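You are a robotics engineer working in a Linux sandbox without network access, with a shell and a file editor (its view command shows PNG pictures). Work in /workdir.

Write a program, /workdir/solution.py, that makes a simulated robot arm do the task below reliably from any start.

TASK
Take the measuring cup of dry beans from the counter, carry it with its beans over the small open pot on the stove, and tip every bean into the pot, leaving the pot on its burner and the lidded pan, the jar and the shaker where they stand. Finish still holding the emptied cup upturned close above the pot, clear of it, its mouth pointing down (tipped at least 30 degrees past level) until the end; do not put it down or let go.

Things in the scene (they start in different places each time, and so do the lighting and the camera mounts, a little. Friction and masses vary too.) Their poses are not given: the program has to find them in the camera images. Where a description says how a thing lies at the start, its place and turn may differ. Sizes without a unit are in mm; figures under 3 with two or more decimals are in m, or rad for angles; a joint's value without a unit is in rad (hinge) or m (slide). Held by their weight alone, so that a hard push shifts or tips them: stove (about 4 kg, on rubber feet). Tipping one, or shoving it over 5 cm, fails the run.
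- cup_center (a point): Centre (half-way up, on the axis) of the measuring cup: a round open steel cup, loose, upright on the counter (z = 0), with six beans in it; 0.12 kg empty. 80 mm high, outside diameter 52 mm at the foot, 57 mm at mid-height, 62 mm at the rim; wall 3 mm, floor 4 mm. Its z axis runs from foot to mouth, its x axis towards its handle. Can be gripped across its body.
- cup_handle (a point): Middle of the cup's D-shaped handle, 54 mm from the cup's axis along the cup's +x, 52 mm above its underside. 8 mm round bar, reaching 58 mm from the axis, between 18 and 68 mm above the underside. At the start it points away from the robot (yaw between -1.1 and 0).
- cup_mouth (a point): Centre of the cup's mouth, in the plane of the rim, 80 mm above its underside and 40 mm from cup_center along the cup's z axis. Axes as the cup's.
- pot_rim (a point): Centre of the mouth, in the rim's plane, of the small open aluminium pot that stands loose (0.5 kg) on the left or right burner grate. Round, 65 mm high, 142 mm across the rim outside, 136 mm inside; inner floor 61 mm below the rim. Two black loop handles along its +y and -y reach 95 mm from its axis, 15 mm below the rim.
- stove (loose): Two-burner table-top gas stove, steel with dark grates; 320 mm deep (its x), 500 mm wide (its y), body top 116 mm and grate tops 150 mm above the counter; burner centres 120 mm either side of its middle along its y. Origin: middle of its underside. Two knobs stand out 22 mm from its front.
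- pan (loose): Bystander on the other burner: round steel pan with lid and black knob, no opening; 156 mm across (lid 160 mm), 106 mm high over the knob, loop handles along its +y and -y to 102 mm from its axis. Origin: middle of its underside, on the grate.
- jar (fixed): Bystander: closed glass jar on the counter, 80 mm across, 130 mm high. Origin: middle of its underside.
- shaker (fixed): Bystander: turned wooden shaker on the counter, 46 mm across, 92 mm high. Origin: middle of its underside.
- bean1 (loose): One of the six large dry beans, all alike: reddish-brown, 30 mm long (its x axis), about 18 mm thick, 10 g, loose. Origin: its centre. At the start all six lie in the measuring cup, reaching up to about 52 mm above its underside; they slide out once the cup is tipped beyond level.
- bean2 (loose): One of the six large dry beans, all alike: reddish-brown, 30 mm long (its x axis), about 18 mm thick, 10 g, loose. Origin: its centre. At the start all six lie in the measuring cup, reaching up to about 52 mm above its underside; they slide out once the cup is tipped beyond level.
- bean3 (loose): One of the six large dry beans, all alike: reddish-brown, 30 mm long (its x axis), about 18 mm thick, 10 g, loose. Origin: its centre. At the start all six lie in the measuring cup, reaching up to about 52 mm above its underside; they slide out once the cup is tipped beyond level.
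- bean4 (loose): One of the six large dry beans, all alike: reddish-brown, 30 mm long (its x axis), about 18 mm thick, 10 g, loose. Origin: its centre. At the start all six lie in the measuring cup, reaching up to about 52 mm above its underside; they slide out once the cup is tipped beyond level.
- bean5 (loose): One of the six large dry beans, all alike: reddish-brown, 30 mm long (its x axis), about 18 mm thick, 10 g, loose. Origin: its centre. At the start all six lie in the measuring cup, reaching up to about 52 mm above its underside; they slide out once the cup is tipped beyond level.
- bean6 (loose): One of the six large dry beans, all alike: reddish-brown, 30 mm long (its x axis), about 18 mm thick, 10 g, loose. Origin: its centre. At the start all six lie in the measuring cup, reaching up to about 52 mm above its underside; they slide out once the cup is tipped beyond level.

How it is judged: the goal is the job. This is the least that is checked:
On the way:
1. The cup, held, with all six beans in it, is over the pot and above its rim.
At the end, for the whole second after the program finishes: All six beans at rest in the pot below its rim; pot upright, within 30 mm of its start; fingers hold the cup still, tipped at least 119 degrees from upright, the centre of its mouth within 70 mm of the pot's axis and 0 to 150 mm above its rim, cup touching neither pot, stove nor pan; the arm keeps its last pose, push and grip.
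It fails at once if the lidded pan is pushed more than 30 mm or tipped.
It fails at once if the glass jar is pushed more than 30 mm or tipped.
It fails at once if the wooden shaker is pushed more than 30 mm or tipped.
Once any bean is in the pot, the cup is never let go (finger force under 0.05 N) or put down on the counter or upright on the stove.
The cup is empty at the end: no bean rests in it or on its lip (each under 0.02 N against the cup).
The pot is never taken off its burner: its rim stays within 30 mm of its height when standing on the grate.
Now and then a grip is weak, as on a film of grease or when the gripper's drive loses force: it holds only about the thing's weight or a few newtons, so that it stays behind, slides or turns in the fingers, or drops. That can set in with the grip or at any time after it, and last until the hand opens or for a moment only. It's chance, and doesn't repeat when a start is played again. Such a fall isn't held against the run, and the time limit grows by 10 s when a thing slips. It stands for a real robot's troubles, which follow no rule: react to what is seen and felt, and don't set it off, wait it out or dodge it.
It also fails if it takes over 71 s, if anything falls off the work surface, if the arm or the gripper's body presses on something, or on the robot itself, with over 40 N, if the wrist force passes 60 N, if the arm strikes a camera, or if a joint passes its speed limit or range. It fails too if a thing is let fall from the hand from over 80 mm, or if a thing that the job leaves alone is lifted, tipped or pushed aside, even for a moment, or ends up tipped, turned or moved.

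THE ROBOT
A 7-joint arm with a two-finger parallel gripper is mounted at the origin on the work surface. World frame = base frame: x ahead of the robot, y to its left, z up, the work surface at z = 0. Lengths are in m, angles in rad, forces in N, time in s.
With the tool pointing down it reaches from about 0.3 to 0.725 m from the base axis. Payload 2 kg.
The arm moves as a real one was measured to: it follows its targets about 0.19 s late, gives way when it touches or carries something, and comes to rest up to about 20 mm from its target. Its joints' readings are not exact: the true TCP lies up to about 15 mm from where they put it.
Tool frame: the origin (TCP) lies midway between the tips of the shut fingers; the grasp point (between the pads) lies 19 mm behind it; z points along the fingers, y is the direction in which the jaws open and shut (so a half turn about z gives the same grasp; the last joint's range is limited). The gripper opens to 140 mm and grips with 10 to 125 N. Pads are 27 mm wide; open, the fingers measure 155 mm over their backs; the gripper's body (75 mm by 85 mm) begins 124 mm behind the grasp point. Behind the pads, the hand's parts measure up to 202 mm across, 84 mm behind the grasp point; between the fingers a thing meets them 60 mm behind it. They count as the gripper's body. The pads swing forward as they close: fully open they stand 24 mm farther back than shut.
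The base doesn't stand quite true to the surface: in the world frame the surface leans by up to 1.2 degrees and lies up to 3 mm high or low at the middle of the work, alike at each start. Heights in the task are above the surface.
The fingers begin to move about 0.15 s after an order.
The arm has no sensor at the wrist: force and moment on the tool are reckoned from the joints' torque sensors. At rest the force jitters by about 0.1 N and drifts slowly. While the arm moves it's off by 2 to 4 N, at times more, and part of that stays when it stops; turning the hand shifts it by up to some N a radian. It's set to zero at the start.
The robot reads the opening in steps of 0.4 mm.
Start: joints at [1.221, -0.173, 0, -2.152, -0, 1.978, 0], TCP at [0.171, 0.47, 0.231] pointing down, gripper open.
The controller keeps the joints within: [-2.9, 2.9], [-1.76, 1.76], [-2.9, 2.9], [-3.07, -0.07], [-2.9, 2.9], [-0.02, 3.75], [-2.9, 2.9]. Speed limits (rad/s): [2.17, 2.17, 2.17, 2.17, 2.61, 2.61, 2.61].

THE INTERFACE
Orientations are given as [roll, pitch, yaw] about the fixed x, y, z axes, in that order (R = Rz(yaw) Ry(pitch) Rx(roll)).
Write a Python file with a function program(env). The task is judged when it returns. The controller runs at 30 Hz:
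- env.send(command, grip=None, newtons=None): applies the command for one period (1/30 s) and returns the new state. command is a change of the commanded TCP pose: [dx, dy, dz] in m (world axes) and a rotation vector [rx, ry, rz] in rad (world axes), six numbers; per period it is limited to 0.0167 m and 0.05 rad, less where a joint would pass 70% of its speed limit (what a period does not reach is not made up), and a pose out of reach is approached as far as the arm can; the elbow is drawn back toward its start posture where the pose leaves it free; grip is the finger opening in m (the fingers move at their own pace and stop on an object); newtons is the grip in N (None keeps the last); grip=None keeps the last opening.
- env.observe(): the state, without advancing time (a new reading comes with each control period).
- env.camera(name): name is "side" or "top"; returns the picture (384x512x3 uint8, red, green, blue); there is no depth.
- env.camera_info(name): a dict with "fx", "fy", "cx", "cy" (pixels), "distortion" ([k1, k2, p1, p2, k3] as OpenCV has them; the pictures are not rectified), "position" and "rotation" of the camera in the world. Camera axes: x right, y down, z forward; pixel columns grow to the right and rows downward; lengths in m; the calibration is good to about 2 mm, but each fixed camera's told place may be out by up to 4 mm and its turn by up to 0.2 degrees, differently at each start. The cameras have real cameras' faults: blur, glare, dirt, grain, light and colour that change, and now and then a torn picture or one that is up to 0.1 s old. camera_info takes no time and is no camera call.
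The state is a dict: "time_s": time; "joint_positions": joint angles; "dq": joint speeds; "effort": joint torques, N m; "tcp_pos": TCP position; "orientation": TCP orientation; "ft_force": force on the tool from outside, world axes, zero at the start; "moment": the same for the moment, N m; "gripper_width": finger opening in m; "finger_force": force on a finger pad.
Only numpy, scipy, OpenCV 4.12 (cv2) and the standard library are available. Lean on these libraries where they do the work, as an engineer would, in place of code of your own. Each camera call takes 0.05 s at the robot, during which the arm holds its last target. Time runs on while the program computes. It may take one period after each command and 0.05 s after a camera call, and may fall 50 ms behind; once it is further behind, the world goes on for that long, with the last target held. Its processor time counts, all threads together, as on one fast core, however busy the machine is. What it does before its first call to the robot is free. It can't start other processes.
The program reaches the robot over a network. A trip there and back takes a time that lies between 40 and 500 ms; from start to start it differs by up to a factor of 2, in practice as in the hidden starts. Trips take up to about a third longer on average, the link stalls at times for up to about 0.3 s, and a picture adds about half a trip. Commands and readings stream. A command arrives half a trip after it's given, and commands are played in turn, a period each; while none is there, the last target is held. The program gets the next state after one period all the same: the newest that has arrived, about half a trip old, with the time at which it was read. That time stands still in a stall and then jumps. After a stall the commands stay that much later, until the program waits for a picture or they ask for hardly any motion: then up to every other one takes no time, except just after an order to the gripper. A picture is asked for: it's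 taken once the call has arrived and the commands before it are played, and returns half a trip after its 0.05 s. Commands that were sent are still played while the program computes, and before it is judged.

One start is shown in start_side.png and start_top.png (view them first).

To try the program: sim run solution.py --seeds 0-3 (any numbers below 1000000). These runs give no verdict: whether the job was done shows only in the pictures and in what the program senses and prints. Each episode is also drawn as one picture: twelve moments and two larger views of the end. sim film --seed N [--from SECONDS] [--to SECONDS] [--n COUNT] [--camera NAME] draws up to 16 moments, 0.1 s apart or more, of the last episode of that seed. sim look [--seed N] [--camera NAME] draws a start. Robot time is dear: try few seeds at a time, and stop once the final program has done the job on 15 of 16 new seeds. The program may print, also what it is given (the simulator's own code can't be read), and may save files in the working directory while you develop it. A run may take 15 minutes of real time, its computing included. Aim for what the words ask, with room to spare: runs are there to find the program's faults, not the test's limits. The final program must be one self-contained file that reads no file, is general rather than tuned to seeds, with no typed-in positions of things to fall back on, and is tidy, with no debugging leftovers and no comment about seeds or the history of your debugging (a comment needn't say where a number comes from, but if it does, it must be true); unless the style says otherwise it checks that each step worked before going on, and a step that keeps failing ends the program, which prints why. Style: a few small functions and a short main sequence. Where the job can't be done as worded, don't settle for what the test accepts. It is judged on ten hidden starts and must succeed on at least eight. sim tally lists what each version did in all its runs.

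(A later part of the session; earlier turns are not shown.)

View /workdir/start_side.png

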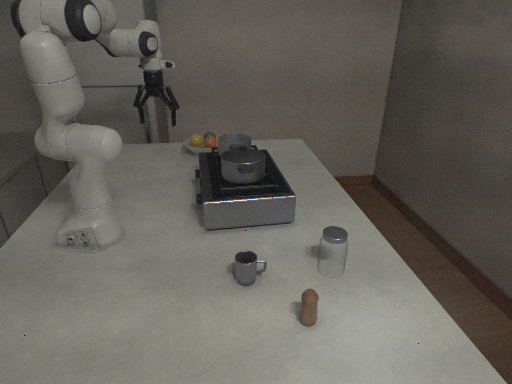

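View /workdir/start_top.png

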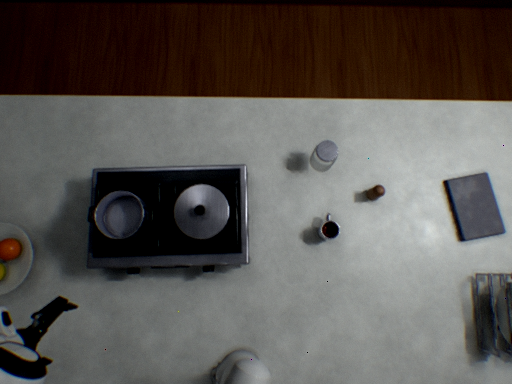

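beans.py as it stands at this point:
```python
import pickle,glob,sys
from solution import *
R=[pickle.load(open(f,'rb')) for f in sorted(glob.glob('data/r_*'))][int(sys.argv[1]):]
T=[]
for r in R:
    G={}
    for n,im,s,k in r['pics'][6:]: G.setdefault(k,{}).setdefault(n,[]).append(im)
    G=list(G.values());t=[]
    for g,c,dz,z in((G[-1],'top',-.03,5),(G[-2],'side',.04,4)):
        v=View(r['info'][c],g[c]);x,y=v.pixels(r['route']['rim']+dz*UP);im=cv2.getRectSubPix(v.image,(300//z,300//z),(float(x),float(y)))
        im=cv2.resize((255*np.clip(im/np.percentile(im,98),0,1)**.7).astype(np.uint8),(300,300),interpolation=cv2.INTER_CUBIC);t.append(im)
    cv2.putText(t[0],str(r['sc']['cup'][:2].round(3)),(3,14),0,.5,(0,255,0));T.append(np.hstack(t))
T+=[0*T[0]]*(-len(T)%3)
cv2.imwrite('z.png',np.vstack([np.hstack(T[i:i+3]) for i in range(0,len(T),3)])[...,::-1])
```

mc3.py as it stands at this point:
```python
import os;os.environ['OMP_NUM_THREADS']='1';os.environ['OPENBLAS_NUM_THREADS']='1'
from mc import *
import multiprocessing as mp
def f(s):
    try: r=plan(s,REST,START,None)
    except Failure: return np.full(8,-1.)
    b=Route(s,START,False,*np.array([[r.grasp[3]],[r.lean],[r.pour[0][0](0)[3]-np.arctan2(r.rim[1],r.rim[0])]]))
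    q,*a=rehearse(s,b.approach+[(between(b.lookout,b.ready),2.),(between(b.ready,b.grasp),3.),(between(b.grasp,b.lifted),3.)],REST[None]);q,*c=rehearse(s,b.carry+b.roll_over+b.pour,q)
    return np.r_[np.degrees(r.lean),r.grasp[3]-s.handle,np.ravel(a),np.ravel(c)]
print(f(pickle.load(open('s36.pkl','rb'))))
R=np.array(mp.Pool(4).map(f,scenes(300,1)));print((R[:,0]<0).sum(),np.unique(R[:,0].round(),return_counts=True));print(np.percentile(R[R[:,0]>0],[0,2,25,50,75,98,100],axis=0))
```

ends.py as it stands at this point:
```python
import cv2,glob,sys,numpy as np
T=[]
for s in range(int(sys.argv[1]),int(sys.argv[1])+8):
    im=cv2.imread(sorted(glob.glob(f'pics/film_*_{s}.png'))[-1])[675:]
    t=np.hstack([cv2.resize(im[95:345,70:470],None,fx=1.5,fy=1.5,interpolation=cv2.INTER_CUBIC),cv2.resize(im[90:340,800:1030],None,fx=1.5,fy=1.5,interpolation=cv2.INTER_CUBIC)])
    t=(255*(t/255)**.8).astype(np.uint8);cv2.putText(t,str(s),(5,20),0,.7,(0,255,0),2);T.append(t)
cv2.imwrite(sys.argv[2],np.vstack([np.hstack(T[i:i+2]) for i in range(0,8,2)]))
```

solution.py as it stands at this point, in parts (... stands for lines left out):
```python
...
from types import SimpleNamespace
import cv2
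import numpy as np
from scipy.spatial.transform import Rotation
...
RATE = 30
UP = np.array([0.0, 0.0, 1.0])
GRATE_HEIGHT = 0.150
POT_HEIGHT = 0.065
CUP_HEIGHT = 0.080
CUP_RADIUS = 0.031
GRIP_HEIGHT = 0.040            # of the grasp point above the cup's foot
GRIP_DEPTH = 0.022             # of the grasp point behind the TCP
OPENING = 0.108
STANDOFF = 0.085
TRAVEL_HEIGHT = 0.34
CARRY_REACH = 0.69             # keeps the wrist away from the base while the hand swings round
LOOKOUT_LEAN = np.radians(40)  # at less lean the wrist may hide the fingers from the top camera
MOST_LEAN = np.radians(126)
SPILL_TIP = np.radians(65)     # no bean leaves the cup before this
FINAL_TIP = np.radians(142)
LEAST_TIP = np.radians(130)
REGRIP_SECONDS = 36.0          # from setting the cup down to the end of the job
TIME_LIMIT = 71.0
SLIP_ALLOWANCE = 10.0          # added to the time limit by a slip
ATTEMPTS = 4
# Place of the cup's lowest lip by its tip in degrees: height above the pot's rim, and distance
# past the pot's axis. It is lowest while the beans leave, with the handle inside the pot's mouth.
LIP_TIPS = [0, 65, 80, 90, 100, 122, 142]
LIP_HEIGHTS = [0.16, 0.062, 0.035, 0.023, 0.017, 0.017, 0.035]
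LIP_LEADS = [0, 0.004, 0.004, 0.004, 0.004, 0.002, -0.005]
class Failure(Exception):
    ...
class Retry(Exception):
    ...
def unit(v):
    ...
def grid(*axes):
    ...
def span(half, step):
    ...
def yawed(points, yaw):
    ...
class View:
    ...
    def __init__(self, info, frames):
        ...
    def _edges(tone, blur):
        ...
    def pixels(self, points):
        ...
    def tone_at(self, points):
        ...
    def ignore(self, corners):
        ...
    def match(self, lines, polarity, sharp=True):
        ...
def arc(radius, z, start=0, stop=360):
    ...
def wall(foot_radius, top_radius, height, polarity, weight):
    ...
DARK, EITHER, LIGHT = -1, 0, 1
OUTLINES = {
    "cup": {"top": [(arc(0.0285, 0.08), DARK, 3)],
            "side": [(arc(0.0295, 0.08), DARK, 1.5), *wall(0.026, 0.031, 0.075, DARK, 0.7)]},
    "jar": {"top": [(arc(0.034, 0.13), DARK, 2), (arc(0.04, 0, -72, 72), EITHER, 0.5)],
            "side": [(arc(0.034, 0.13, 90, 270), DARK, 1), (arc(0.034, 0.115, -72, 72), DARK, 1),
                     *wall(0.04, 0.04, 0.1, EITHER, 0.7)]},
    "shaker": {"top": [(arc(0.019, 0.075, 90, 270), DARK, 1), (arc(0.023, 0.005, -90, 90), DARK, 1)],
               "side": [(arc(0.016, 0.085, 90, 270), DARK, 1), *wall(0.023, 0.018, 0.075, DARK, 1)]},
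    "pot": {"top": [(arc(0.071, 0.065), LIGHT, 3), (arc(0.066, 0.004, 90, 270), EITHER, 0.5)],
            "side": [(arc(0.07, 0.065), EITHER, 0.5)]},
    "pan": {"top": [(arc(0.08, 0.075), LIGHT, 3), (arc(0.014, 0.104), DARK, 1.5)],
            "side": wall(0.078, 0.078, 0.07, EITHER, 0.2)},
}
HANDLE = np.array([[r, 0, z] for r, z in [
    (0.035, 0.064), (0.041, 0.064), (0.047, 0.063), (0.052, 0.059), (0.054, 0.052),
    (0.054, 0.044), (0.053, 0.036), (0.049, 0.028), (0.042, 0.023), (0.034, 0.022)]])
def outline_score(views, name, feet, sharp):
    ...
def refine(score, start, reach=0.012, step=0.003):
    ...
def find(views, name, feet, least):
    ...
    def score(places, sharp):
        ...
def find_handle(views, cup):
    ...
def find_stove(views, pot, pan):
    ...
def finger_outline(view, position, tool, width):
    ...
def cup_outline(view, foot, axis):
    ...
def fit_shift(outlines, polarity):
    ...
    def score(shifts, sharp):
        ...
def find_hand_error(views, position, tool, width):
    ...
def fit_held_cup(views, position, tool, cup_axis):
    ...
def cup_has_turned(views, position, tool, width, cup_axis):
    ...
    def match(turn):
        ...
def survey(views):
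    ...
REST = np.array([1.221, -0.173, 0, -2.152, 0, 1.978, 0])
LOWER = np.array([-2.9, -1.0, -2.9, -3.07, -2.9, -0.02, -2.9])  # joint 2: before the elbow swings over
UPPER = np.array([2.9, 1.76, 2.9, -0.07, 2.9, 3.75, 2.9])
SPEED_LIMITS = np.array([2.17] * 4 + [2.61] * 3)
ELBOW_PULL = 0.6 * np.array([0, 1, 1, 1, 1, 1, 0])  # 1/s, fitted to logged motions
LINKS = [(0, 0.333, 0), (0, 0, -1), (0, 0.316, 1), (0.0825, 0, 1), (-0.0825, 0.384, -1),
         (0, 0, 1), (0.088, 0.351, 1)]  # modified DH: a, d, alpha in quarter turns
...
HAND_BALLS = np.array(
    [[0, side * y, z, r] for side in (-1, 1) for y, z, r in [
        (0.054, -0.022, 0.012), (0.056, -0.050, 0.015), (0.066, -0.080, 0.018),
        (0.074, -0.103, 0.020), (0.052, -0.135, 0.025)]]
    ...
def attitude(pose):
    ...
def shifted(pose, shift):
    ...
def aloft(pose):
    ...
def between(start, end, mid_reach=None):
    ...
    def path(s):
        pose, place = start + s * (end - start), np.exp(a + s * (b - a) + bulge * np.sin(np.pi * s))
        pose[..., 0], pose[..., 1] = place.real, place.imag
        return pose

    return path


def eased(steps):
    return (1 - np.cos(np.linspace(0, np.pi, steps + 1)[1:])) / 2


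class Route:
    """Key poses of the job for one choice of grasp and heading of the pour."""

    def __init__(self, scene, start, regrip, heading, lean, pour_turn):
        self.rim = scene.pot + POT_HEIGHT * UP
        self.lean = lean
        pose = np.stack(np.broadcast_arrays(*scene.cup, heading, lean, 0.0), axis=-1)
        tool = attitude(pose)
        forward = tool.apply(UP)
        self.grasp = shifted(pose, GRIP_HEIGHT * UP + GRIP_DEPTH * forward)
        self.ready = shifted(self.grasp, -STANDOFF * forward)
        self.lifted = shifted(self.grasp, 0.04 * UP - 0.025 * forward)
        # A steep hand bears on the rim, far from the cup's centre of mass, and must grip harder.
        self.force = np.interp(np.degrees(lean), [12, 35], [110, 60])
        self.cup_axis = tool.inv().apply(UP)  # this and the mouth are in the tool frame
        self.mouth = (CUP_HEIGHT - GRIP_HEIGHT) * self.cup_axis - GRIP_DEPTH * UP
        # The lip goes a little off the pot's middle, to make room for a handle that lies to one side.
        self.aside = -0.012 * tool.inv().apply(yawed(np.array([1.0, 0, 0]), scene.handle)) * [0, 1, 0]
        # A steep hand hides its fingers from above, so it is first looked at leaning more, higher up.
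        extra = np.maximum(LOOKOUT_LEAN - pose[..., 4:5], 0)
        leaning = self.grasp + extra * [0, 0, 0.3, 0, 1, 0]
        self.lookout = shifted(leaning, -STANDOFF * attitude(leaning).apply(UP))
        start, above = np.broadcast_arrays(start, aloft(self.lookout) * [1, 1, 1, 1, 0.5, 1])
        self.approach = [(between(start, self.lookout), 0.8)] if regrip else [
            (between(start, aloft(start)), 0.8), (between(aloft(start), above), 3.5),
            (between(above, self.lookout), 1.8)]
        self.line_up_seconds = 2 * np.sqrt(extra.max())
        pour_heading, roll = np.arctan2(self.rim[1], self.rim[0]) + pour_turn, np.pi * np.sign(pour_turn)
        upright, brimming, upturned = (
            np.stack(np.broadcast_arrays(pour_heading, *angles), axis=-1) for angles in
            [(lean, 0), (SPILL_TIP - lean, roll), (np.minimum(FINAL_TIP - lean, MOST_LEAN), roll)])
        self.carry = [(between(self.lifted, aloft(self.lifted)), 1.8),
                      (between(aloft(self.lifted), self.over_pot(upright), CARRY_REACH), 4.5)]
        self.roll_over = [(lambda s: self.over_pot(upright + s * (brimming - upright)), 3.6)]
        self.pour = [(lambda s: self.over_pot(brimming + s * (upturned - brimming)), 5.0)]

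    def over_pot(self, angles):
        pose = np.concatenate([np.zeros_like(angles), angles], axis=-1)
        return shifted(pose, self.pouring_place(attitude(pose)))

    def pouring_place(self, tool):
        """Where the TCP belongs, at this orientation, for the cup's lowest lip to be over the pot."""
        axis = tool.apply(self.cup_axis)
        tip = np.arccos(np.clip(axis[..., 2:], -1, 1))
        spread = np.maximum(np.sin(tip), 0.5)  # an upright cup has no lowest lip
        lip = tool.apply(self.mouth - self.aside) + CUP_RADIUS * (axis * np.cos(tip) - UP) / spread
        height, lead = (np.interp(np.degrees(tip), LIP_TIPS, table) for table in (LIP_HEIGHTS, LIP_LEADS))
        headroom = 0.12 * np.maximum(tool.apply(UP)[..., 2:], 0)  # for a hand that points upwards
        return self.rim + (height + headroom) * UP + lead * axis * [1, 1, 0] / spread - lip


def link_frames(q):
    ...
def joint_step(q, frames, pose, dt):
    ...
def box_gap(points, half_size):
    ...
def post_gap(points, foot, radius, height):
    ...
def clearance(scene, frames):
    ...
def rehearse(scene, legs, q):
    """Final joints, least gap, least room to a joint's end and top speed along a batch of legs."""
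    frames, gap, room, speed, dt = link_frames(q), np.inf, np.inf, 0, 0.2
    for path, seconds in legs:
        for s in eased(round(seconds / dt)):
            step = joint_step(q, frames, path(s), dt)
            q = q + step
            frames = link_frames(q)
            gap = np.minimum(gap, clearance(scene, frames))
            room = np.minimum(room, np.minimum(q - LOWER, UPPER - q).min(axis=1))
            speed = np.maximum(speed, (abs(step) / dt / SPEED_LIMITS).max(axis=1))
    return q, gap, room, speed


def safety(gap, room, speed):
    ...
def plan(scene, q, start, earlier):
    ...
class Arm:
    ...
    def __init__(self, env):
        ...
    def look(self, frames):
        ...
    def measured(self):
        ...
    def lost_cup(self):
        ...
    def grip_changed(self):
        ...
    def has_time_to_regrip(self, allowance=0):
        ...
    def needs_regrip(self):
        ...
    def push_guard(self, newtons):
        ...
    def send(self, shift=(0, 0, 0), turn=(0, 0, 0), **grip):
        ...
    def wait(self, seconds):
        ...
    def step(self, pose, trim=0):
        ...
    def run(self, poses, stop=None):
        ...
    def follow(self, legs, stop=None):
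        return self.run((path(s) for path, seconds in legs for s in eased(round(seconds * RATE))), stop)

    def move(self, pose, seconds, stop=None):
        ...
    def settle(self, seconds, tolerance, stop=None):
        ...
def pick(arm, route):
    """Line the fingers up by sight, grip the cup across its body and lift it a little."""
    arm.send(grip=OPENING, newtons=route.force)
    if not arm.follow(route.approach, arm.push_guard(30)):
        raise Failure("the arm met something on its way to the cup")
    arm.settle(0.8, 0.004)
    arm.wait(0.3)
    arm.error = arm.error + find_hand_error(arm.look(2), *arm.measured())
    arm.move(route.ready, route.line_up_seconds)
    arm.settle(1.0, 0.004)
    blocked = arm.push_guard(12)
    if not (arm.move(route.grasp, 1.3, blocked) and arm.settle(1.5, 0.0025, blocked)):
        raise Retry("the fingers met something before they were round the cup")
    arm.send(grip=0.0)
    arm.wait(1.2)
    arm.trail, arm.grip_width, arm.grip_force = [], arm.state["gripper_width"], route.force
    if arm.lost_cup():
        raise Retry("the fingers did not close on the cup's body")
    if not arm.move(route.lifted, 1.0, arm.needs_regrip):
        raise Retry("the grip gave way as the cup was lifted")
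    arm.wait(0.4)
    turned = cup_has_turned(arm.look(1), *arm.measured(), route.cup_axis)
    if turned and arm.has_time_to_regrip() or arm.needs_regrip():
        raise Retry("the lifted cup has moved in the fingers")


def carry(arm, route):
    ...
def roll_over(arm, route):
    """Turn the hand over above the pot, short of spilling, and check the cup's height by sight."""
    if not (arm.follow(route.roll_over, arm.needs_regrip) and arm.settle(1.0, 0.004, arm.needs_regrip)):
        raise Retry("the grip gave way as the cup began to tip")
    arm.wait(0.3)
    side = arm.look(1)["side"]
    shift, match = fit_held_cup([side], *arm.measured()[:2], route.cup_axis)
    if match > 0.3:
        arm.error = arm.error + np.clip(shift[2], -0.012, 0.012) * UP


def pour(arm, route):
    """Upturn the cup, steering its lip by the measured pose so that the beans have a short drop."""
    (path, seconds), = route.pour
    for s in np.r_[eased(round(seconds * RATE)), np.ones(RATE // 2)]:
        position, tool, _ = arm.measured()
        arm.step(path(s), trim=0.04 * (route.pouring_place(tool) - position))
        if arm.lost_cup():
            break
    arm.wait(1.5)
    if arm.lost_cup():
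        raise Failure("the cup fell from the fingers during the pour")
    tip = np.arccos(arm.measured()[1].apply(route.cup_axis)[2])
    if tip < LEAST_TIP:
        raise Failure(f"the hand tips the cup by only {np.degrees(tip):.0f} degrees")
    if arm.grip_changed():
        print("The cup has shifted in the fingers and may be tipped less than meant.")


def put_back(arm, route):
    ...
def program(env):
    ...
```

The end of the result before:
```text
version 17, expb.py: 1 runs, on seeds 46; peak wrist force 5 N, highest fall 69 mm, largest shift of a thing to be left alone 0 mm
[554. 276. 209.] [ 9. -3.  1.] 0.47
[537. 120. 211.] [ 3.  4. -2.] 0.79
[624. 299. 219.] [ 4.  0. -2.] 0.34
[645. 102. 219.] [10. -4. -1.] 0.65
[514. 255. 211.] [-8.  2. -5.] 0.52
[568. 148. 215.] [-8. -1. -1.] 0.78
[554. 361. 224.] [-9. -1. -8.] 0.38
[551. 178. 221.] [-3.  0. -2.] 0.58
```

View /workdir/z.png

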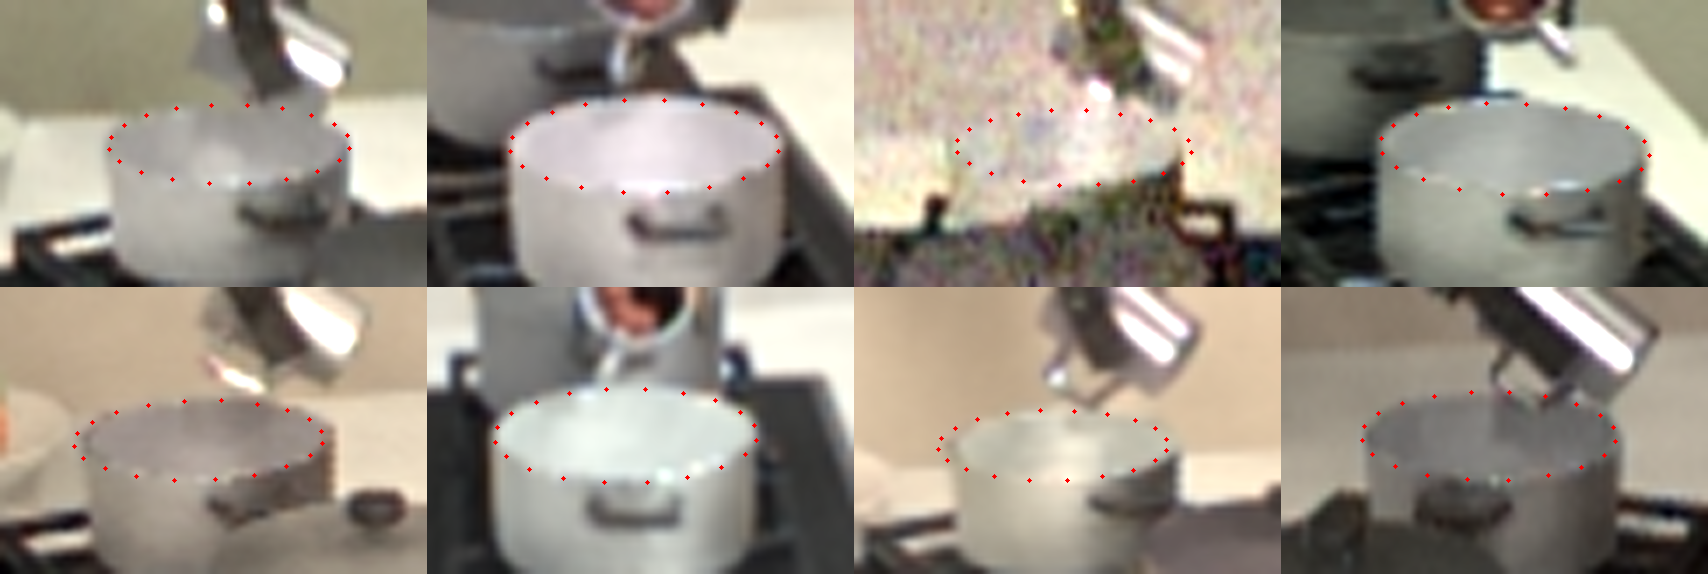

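```bash
cd /workdir; python3 - <<'E'
s=open('solution.py').read()
def rep(a,b,n=1):
    global s
    assert a in s,a
    s=s.replace(a,b,n)
def cut(a,b,new):
    global s
    i=s.index(a);j=s.index(b,i) if b else len(s);s=s[:i]+new+s[j:]
cut("        upright, brimming, upturned = (","    def over_pot",'''        upright, brimming, draining, upturned = (
            np.stack(np.broadcast_arrays(pour_heading, *angles), axis=-1) for angles in
            [(lean, 0), (SPILL_TIP - lean, roll), (DRAIN_TIP - lean, roll),
             (np.minimum(FINAL_TIP - lean, MOST_LEAN), roll)])
        self.carry = [(between(self.lifted, aloft(self.lifted)), 1.8),
                      (between(aloft(self.lifted), self.over_pot(upright), CARRY_REACH), 4.5)]
        self.roll_over = [(self.tipping(upright, brimming), 3.6)]
        self.pour = [(self.tipping(brimming, draining), 3.4), (self.tipping(draining, upturned), 2.8)]

    def tipping(self, start, end):
        return lambda s: self.over_pot(start + s * (end - start))

''')
rep("FINAL_TIP =","DRAIN_TIP = np.radians(110)    # the pour lingers here, with the lip at its lowest\nFINAL_TIP =")
rep("REGRIP_SECONDS = 36.0 ","REGRIP_SECONDS = 37.0 ")
rep('''def eased(steps):
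    return (1 - np.cos(np.linspace(0, np.pi, steps + 1)[1:])) / 2
''','''def poses_along(legs, rate=RATE):
    """Poses at a steady rate along (path, seconds) legs, easing in and out of each."""
    for path, seconds in legs:
        for phase in np.linspace(0, np.pi, round(seconds * rate) + 1)[1:]:
            yield path((1 - np.cos(phase)) / 2)
''')
cut("    for path, seconds in legs:\n        for s in eased","    return q, gap",'''    for pose in poses_along(legs, 1 / dt):
        step = joint_step(q, frames, pose, dt)
        q = q + step
        frames = link_frames(q)
        gap = np.minimum(gap, clearance(scene, frames))
        room = np.minimum(room, np.minimum(q - LOWER, UPPER - q).min(axis=1))
        speed = np.maximum(speed, (abs(step) / dt / SPEED_LIMITS).max(axis=1))
''')
rep("self.run((path(s) for path, seconds in legs for s in eased(round(seconds * RATE))), stop)","self.run(poses_along(legs), stop)")
cut("    shift, match = fit_held_cup([side]","\n\ndef pour(",'''    cup, cup_match = fit_held_cup([side], *arm.measured()[:2], route.cup_axis)
    rim, rim_match = fit_shift([(side, route.rim + arc(0.07, 0))], EITHER)
    if min(cup_match, rim_match) > 0.3:
        arm.error = arm.error + np.clip(cup[2] - rim[2], -0.012, 0.012) * UP
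''')
cut("    (path, seconds), = route.pour","        if arm.lost_cup():\n            break",'''    for pose in poses_along(route.pour):
        position, tool, _ = arm.measured()
        arm.step(pose, trim=0.04 * (route.pouring_place(tool) - position))
''')
rep("check the cup's height by sight","gauge its height over the rim by sight");rep("Turn the hand over above the pot, short of spilling, and gauge its height","Roll the hand over, short of spilling, and gauge the cup's height")
open('solution.py','w').write(s)
E
grep -n eased solution.py; awk 'length>112' solution.py; sed -n '/^def carry/,/^def put_back/p' solution.py; mv data/r_* old; cat solution.py exp_tail.py > exp.py; (sim run exp.py --seeds 36;sim tally exp.py | tail -1; sim run exp.py --seeds 47-49) | grep -v drawn; python3 beans.py 0;sim tally exp.py | tail -1
```

View /workdir/z.png

```text
def carry(arm, route):
    if not (arm.follow(route.carry, arm.needs_regrip) and arm.settle(0.6, 0.008, arm.needs_regrip)):
        raise Retry("the grip gave way on the way to the pot")


def roll_over(arm, route):
    """Roll the hand over, short of spilling, and gauge the cup's height over the rim by sight."""
    if not (arm.follow(route.roll_over, arm.needs_regrip) and arm.settle(1.0, 0.004, arm.needs_regrip)):
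        raise Retry("the grip gave way as the cup began to tip")
    arm.wait(0.3)
    side = arm.look(1)["side"]
    cup, cup_match = fit_held_cup([side], *arm.measured()[:2], route.cup_axis)
    rim, rim_match = fit_shift([(side, route.rim + arc(0.07, 0))], EITHER)
    if min(cup_match, rim_match) > 0.3:
        arm.error = arm.error + np.clip(cup[2] - rim[2], -0.012, 0.012) * UP


def pour(arm, route):
    """Upturn the cup, steering its lip by the measured pose so that the beans have a short drop."""
    for pose in poses_along(route.pour):
        position, tool, _ = arm.measured()
        arm.step(pose, trim=0.04 * (route.pouring_place(tool) - position))
        if arm.lost_cup():
            break
    arm.wait(1.5)
    if arm.lost_cup():
        raise Failure("the cup fell from the fingers during the pour")
    tip = np.arccos(arm.measured()[1].apply(route.cup_axis)[2])
    if tip < LEAST_TIP:
        raise Failure(f"the hand tips the cup by only {np.degrees(tip):.0f} degrees")
    if arm.grip_changed():
        print("The cup has shifted in the fingers and may be tipped less than meant.")


def put_back(arm, route):
seed 36: ran (59.29 s, 1.09 s of it while the program computed)
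  peaks (forces smoothed over 0.04 s; joint_speed as a share of its limit): {'wrist_N': 9.33, 'joint_speed': 0.41}
  printed:
    cup [ 0.598 -0.24   0.005] pot [0.551 0.178 0.156] h -0.8
    Gripping afresh: the grip gave way as the cup was lifted.
    cup [ 0.598 -0.24   0.007] pot [0.551 0.178 0.156] h -0.92
    Done: the cup is held upturned over the pot.
    t 54.45 miss [-0.001  0.007  0.006] tip 139.1252041667748
    [(15.6, 62.8, 0), (15.6, 59.7, 110), (15.9, 59.7, 115), (16.0, 60.7, 45), (16.0, 61.8, 20), (16.0, 61.8, 15), (19.1, 61.8, 10), (19.1, 59.3, 110), (19.4, 60.4, 45), (32.1, 59.3, 110), (50.3, 59.3, 115), (50.4, 59.0, 120), (50.4, 59.0, 115), (50.6, 59.0, 110), (52.2, 58.6, 110)]
1 run
version 19, exp.py as it stands: 1 runs, on seeds 36; peak wrist force 9 N, highest fall 83 mm, largest shift of a thing to be left alone 0 mm
seed 47: ran (43.93 s, 1.42 s of it while the program computed)
  peaks (forces smoothed over 0.04 s; joint_speed as a share of its limit): {'wrist_N': 3.79, 'joint_speed': 0.55}
  printed:
    cup [ 0.517 -0.274 -0.001] pot [0.602 0.267 0.148] h -0.64
    Done: the cup is held upturned over the pot.
    t 39.0917 miss [-0.     0.     0.002] tip 141.8411098554407
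    [(15.8, 60.7, 0), (15.8, 57.5, 60), (35.4, 57.5, 65)]
seed 48: ran (41.33 s, 1.22 s of it while the program computed)
  peaks (forces smoothed over 0.04 s; joint_speed as a share of its limit): {'wrist_N': 3.25, 'joint_speed': 0.55}
  printed:
    cup [ 0.563 -0.257  0.004] pot [0.504 0.001 0.154] h -0.52
    Done: the cup is held upturned over the pot.
    t 36.575 miss [ 0.002 -0.    -0.005] tip 140.57686732641747
    [(13.4, 57.2, 45), (13.4, 56.8, 60), (31.5, 56.8, 65), (32.2, 56.8, 60)]
seed 49: ran (43.83 s, 1.16 s of it while the program computed)
  peaks (forces smoothed over 0.04 s; joint_speed as a share of its limit): {'wrist_N': 7.18, 'joint_speed': 0.41}
  printed:
    cup [ 0.404 -0.156  0.   ] pot [0.616 0.267 0.151] h -1.2
    Done: the cup is held upturned over the pot.
    t 39.2917 miss [-0.002  0.007  0.006] tip 139.35148991632227
    [(16.2, 62.8, 0), (16.2, 59.7, 110), (34.5, 59.7, 115), (34.6, 59.3, 120), (34.7, 59.3, 125), (34.8, 59.3, 130)]
3 run
version 19, exp.py as it stands: 4 runs, on seeds 36,47-49; peak wrist force 9 N, highest fall 83 mm, largest shift of a thing to be left alone 0 mm
```

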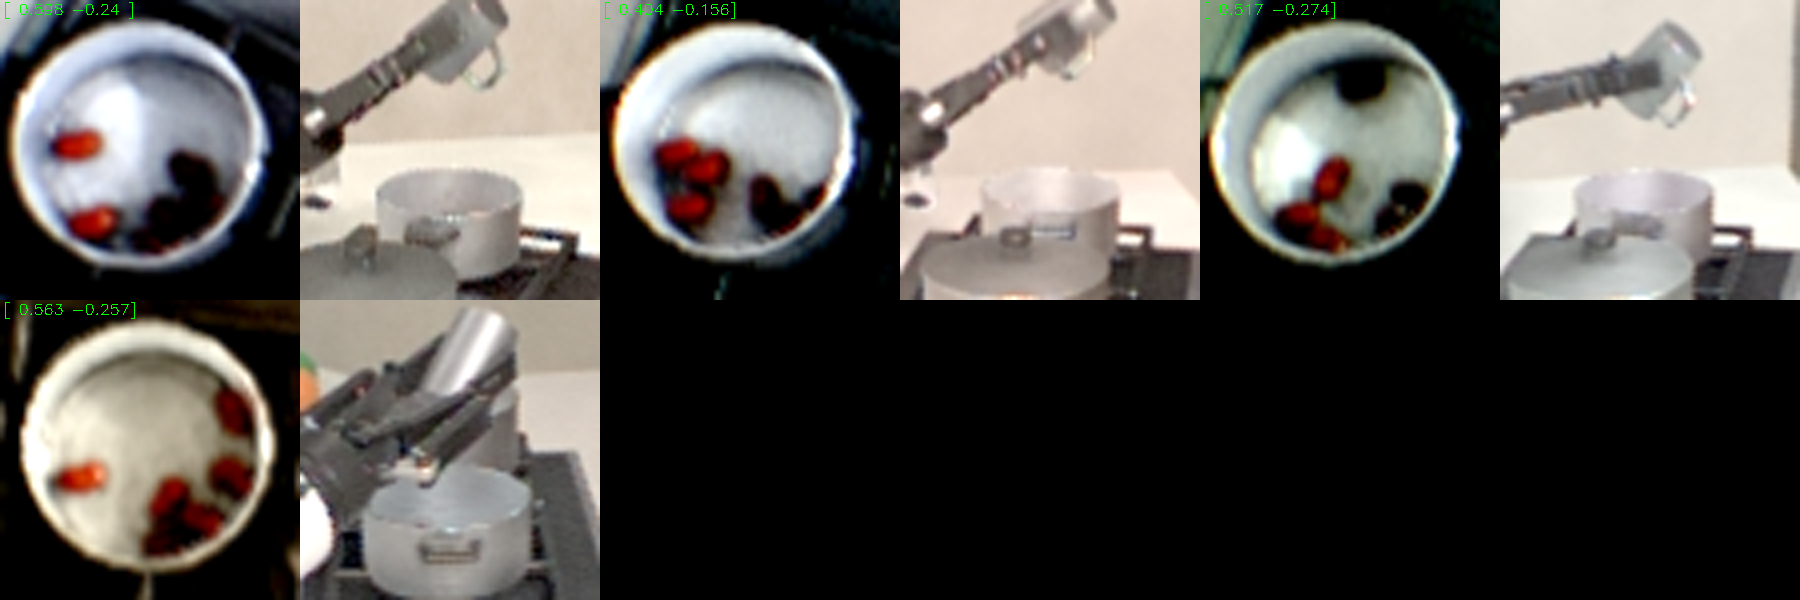

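```bash
cd /workdir; sed -i 's/headroom = 0.12 \* np.maximum(tool.apply(UP)\[..., 2:\], 0)/headroom = 0.13 * np.maximum(tool.apply(UP)[..., 2:] - 0.1, 0)/' solution.py; grep -n "headroom =" solution.py; python3 mc3.py; sim run solution.py --seeds 200-207 | grep -v drawn; sim tally solution.py | tail -1; python3 ends.py 200 z.png
```

View /workdir/z.png

```text
395:        headroom = 0.13 * np.maximum(tool.apply(UP)[..., 2:] - 0.1, 0)  # for a hand that points upwards
[12.     0.     0.034  0.551  0.262  0.011  0.637  0.393]
0 (array([12., 20., 28., 35., 40., 45., 50.]), array([  4,   4,   9,  25, 232,  21,   5]))
[[12.    -0.9    0.016  0.041  0.225  0.008  0.218  0.392]
 [20.    -0.9    0.024  0.158  0.255  0.018  0.234  0.448]
 [40.    -0.5    0.044  0.338  0.354  0.037  0.398  0.563]
 [40.    -0.1    0.08   0.367  0.434  0.038  0.451  0.576]
 [40.     0.5    0.094  0.527  0.479  0.038  0.563  0.598]
 [45.     0.9    0.13   0.77   0.548  0.043  0.791  0.704]
 [50.     0.9    0.14   0.799  0.575  0.043  0.982  0.742]]
seed 200: ran (36.92 s, 0.9 s of it while the program computed)
  peaks (forces smoothed over 0.04 s; joint_speed as a share of its limit): {'wrist_N': 4.88, 'joint_speed': 0.59}
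  printed:
    Done: the cup is held upturned over the pot.
seed 201: ran (51.79 s, 1.0 s of it while the program computed)
  peaks (forces smoothed over 0.04 s; joint_speed as a share of its limit): {'wrist_N': 4.56, 'joint_speed': 0.58}
  printed:
    Gripping afresh: the grip gave way as the cup was lifted.
    Done: the cup is held upturned over the pot.
seed 202: ran (39.03 s, 0.9 s of it while the program computed)
  peaks (forces smoothed over 0.04 s; joint_speed as a share of its limit): {'wrist_N': 3.86, 'joint_speed': 0.45}
  printed:
    Done: the cup is held upturned over the pot.
seed 203: ran (39.03 s, 0.94 s of it while the program computed)
  peaks (forces smoothed over 0.04 s; joint_speed as a share of its limit): {'wrist_N': 3.9, 'joint_speed': 0.57}
  printed:
    Done: the cup is held upturned over the pot.
seed 204: ran (39.28 s, 0.86 s of it while the program computed)
  peaks (forces smoothed over 0.04 s; joint_speed as a share of its limit): {'wrist_N': 3.92, 'joint_speed': 0.56}
  printed:
    Done: the cup is held upturned over the pot.
seed 205: ran (38.7 s, 0.96 s of it while the program computed)
  peaks (forces smoothed over 0.04 s; joint_speed as a share of its limit): {'wrist_N': 4.8, 'joint_speed': 0.6}
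  printed:
    Done: the cup is held upturned over the pot.
seed 206: ran (38.03 s, 0.83 s of it while the program computed)
  peaks (forces smoothed over 0.04 s; joint_speed as a share of its limit): {'wrist_N': 4.75, 'joint_speed': 0.57}
  printed:
    Done: the cup is held upturned over the pot.
seed 207: ran (37.68 s, 0.9 s of it while the program computed)
  peaks (forces smoothed over 0.04 s; joint_speed as a share of its limit): {'wrist_N': 3.62, 'joint_speed': 0.61}
  printed:
    Done: the cup is held upturned over the pot.
8 run
version 20, solution.py as it stands: 8 runs, on seeds 200-207; peak wrist force 5 N, highest fall 60 mm, largest shift of a thing to be left alone 0 mm
```

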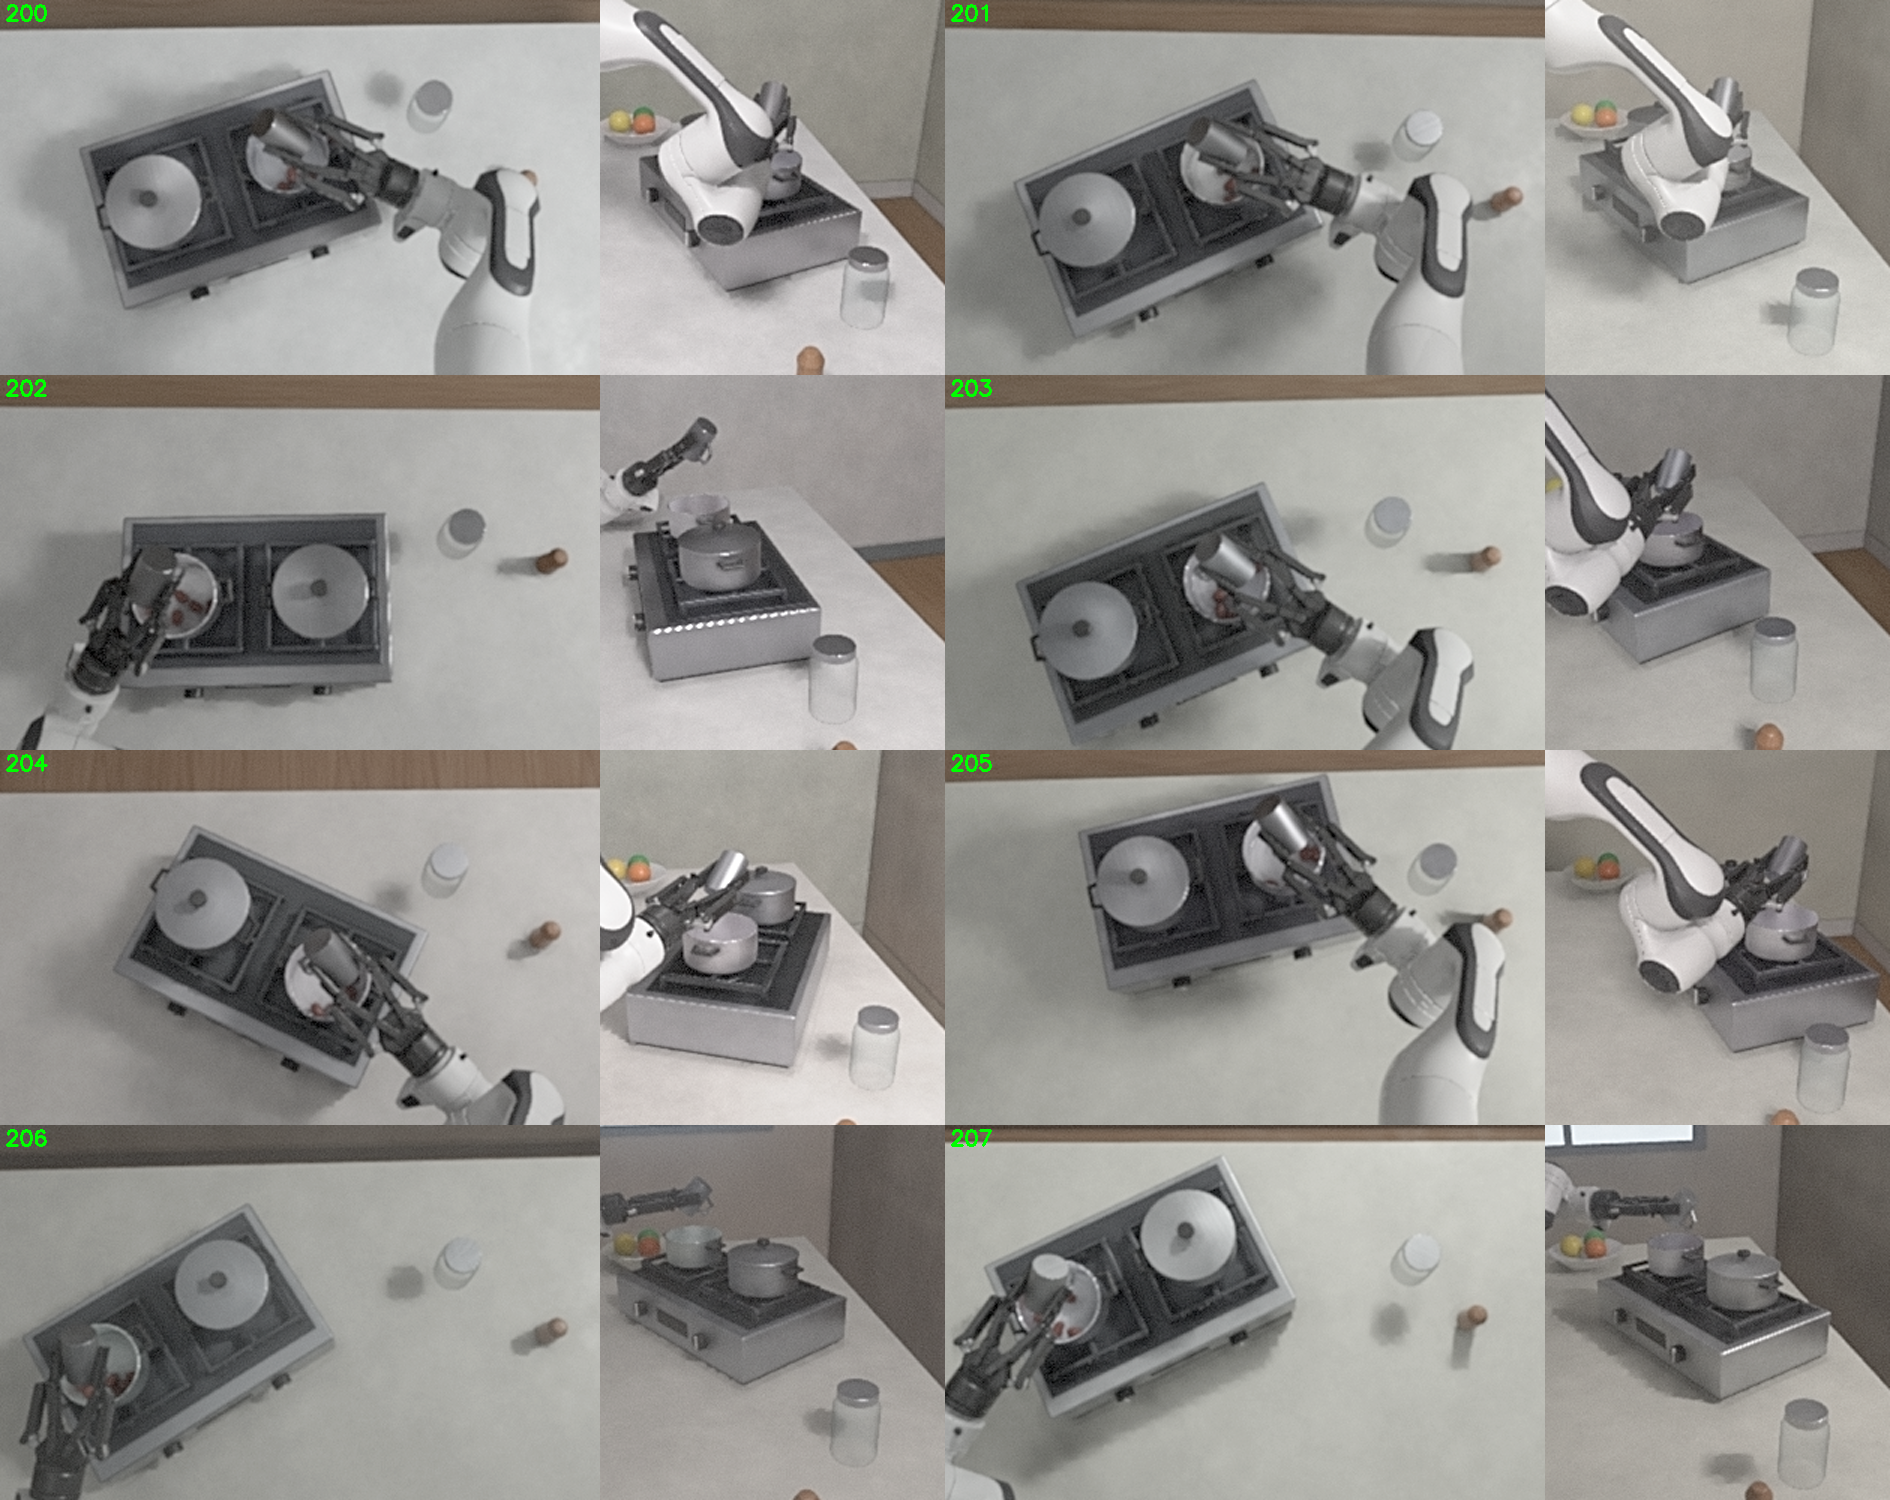

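```bash
cd /workdir; sim run solution.py --seeds 208-215 | grep -v drawn; sim tally solution.py | tail -1; python3 ends.py 208 z.png; grep -n -i "seed\|open(\|pickle\|debug" solution.py; sed -n 1,45p solution.py
```

View /workdir/z.png

```text
seed 208: ran (38.65 s, 1.23 s of it while the program computed)
  peaks (forces smoothed over 0.04 s; joint_speed as a share of its limit): {'wrist_N': 3.78, 'joint_speed': 0.58}
  printed:
    Done: the cup is held upturned over the pot.
seed 209: ran (37.97 s, 1.27 s of it while the program computed)
  peaks (forces smoothed over 0.04 s; joint_speed as a share of its limit): {'wrist_N': 4.85, 'joint_speed': 0.55}
  printed:
    Done: the cup is held upturned over the pot.
seed 210: ran (38.28 s, 1.35 s of it while the program computed)
  peaks (forces smoothed over 0.04 s; joint_speed as a share of its limit): {'wrist_N': 4.2, 'joint_speed': 0.61}
  printed:
    Done: the cup is held upturned over the pot.
seed 211: ran (39.59 s, 1.19 s of it while the program computed)
  peaks (forces smoothed over 0.04 s; joint_speed as a share of its limit): {'wrist_N': 4.02, 'joint_speed': 0.56}
  printed:
    Done: the cup is held upturned over the pot.
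seed 212: ran (38.52 s, 0.88 s of it while the program computed)
  peaks (forces smoothed over 0.04 s; joint_speed as a share of its limit): {'wrist_N': 3.71, 'joint_speed': 0.55}
  printed:
    Done: the cup is held upturned over the pot.
seed 213: ran (39.81 s, 0.88 s of it while the program computed)
  peaks (forces smoothed over 0.04 s; joint_speed as a share of its limit): {'wrist_N': 3.65, 'joint_speed': 0.59}
  printed:
    Done: the cup is held upturned over the pot.
seed 214: ran (37.63 s, 0.81 s of it while the program computed)
  peaks (forces smoothed over 0.04 s; joint_speed as a share of its limit): {'wrist_N': 4.05, 'joint_speed': 0.6}
  printed:
    Done: the cup is held upturned over the pot.
seed 215: ran (37.88 s, 0.92 s of it while the program computed)
  peaks (forces smoothed over 0.04 s; joint_speed as a share of its limit): {'wrist_N': 3.57, 'joint_speed': 0.57}
  printed:
    Done: the cup is held upturned over the pot.
8 run
version 20, solution.py as it stands: 16 runs, on seeds 200-215; peak wrist force 5 N, highest fall 69 mm, largest shift of a thing to be left alone 0 mm
"""Pour the beans from the measuring cup into the open pot.

The things are found by matching their outlines in both cameras. A leaning grasp across the cup's
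body is chosen by rehearsing the whole motion on a model of the arm. Over the pot the hand rolls
half a turn and then swings level, which upturns the cup with its lip just above the pot's rim.
A grip that gives way before the pour is taken afresh.
"""
from types import SimpleNamespace

import cv2
import numpy as np
from scipy.spatial.transform import Rotation

cv2.setNumThreads(1)

RATE = 30
UP = np.array([0.0, 0.0, 1.0])
GRATE_HEIGHT = 0.150
POT_HEIGHT = 0.065
CUP_HEIGHT = 0.080
CUP_RADIUS = 0.031
GRIP_HEIGHT = 0.040            # of the grasp point above the cup's foot
GRIP_DEPTH = 0.022             # of the grasp point behind the TCP
OPENING = 0.108
STANDOFF = 0.085
TRAVEL_HEIGHT = 0.34
CARRY_REACH = 0.69             # keeps the wrist away from the base while the hand swings round
LOOKOUT_LEAN = np.radians(40)  # at less lean the wrist may hide the fingers from the top camera
MOST_LEAN = np.radians(126)
SPILL_TIP = np.radians(65)     # no bean leaves the cup before this
DRAIN_TIP = np.radians(110)    # the pour lingers here, with the lip at its lowest
FINAL_TIP = np.radians(142)
LEAST_TIP = np.radians(130)
REGRIP_SECONDS = 37.0          # from setting the cup down to the end of the job
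TIME_LIMIT = 71.0
SLIP_ALLOWANCE = 10.0          # added to the time limit by a slip
ATTEMPTS = 4
# Place of the cup's lowest lip by its tip in degrees: height above the pot's rim, and distance
# past the pot's axis. It is lowest while the beans leave, with the handle inside the pot's mouth.
LIP_TIPS = [0, 65, 80, 90, 100, 122, 142]
LIP_HEIGHTS = [0.16, 0.062, 0.035, 0.023, 0.017, 0.017, 0.035]
LIP_LEADS = [0, 0.004, 0.004, 0.004, 0.004, 0.002, -0.005]


class Failure(Exception):
```

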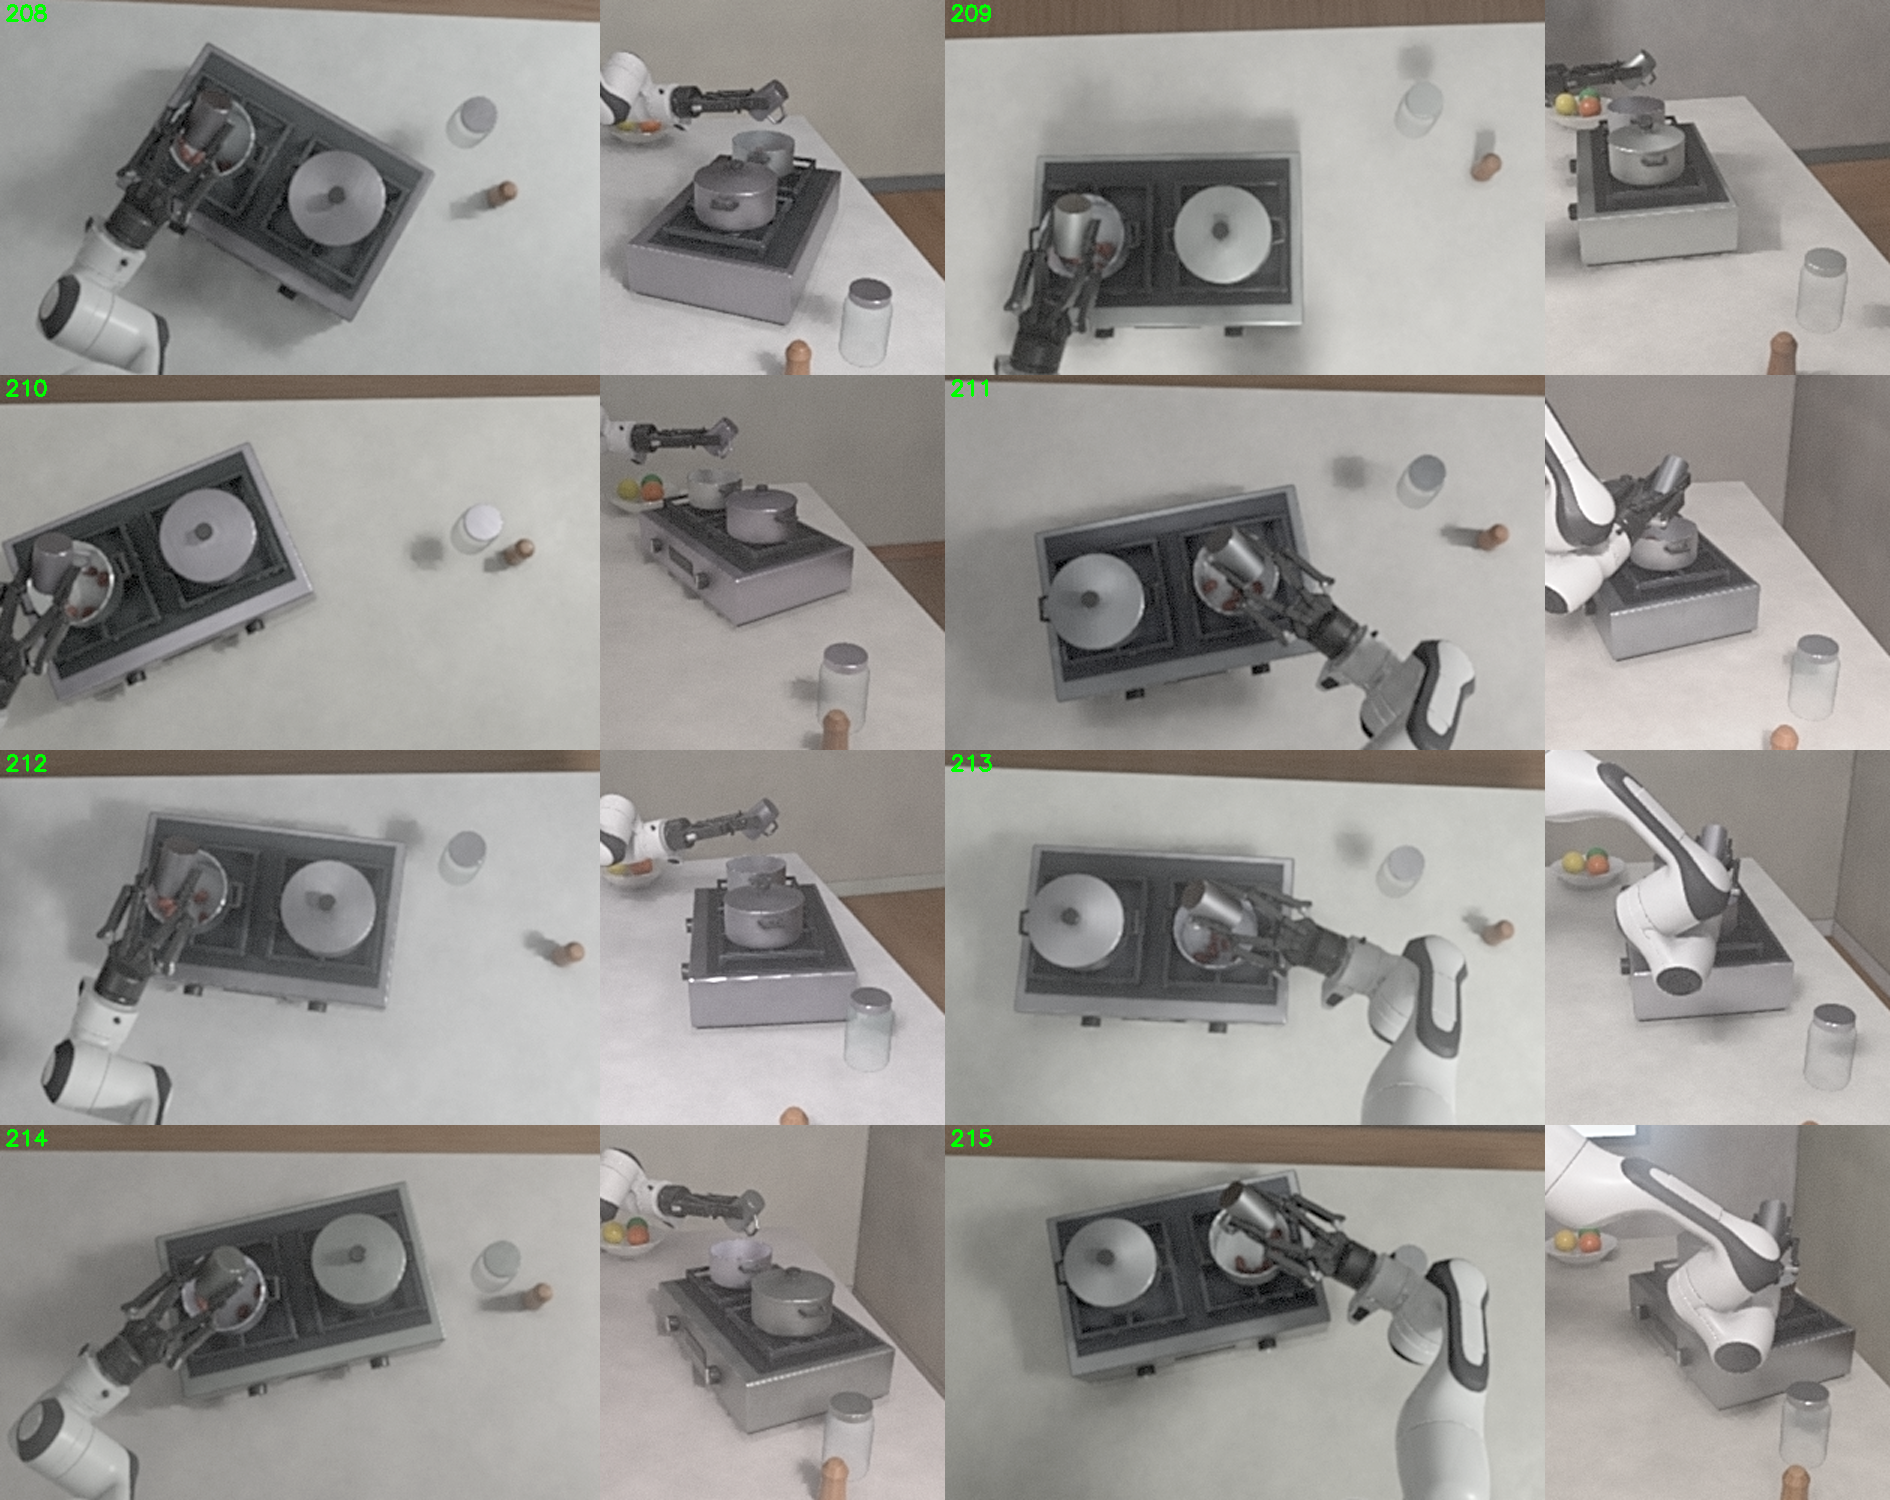

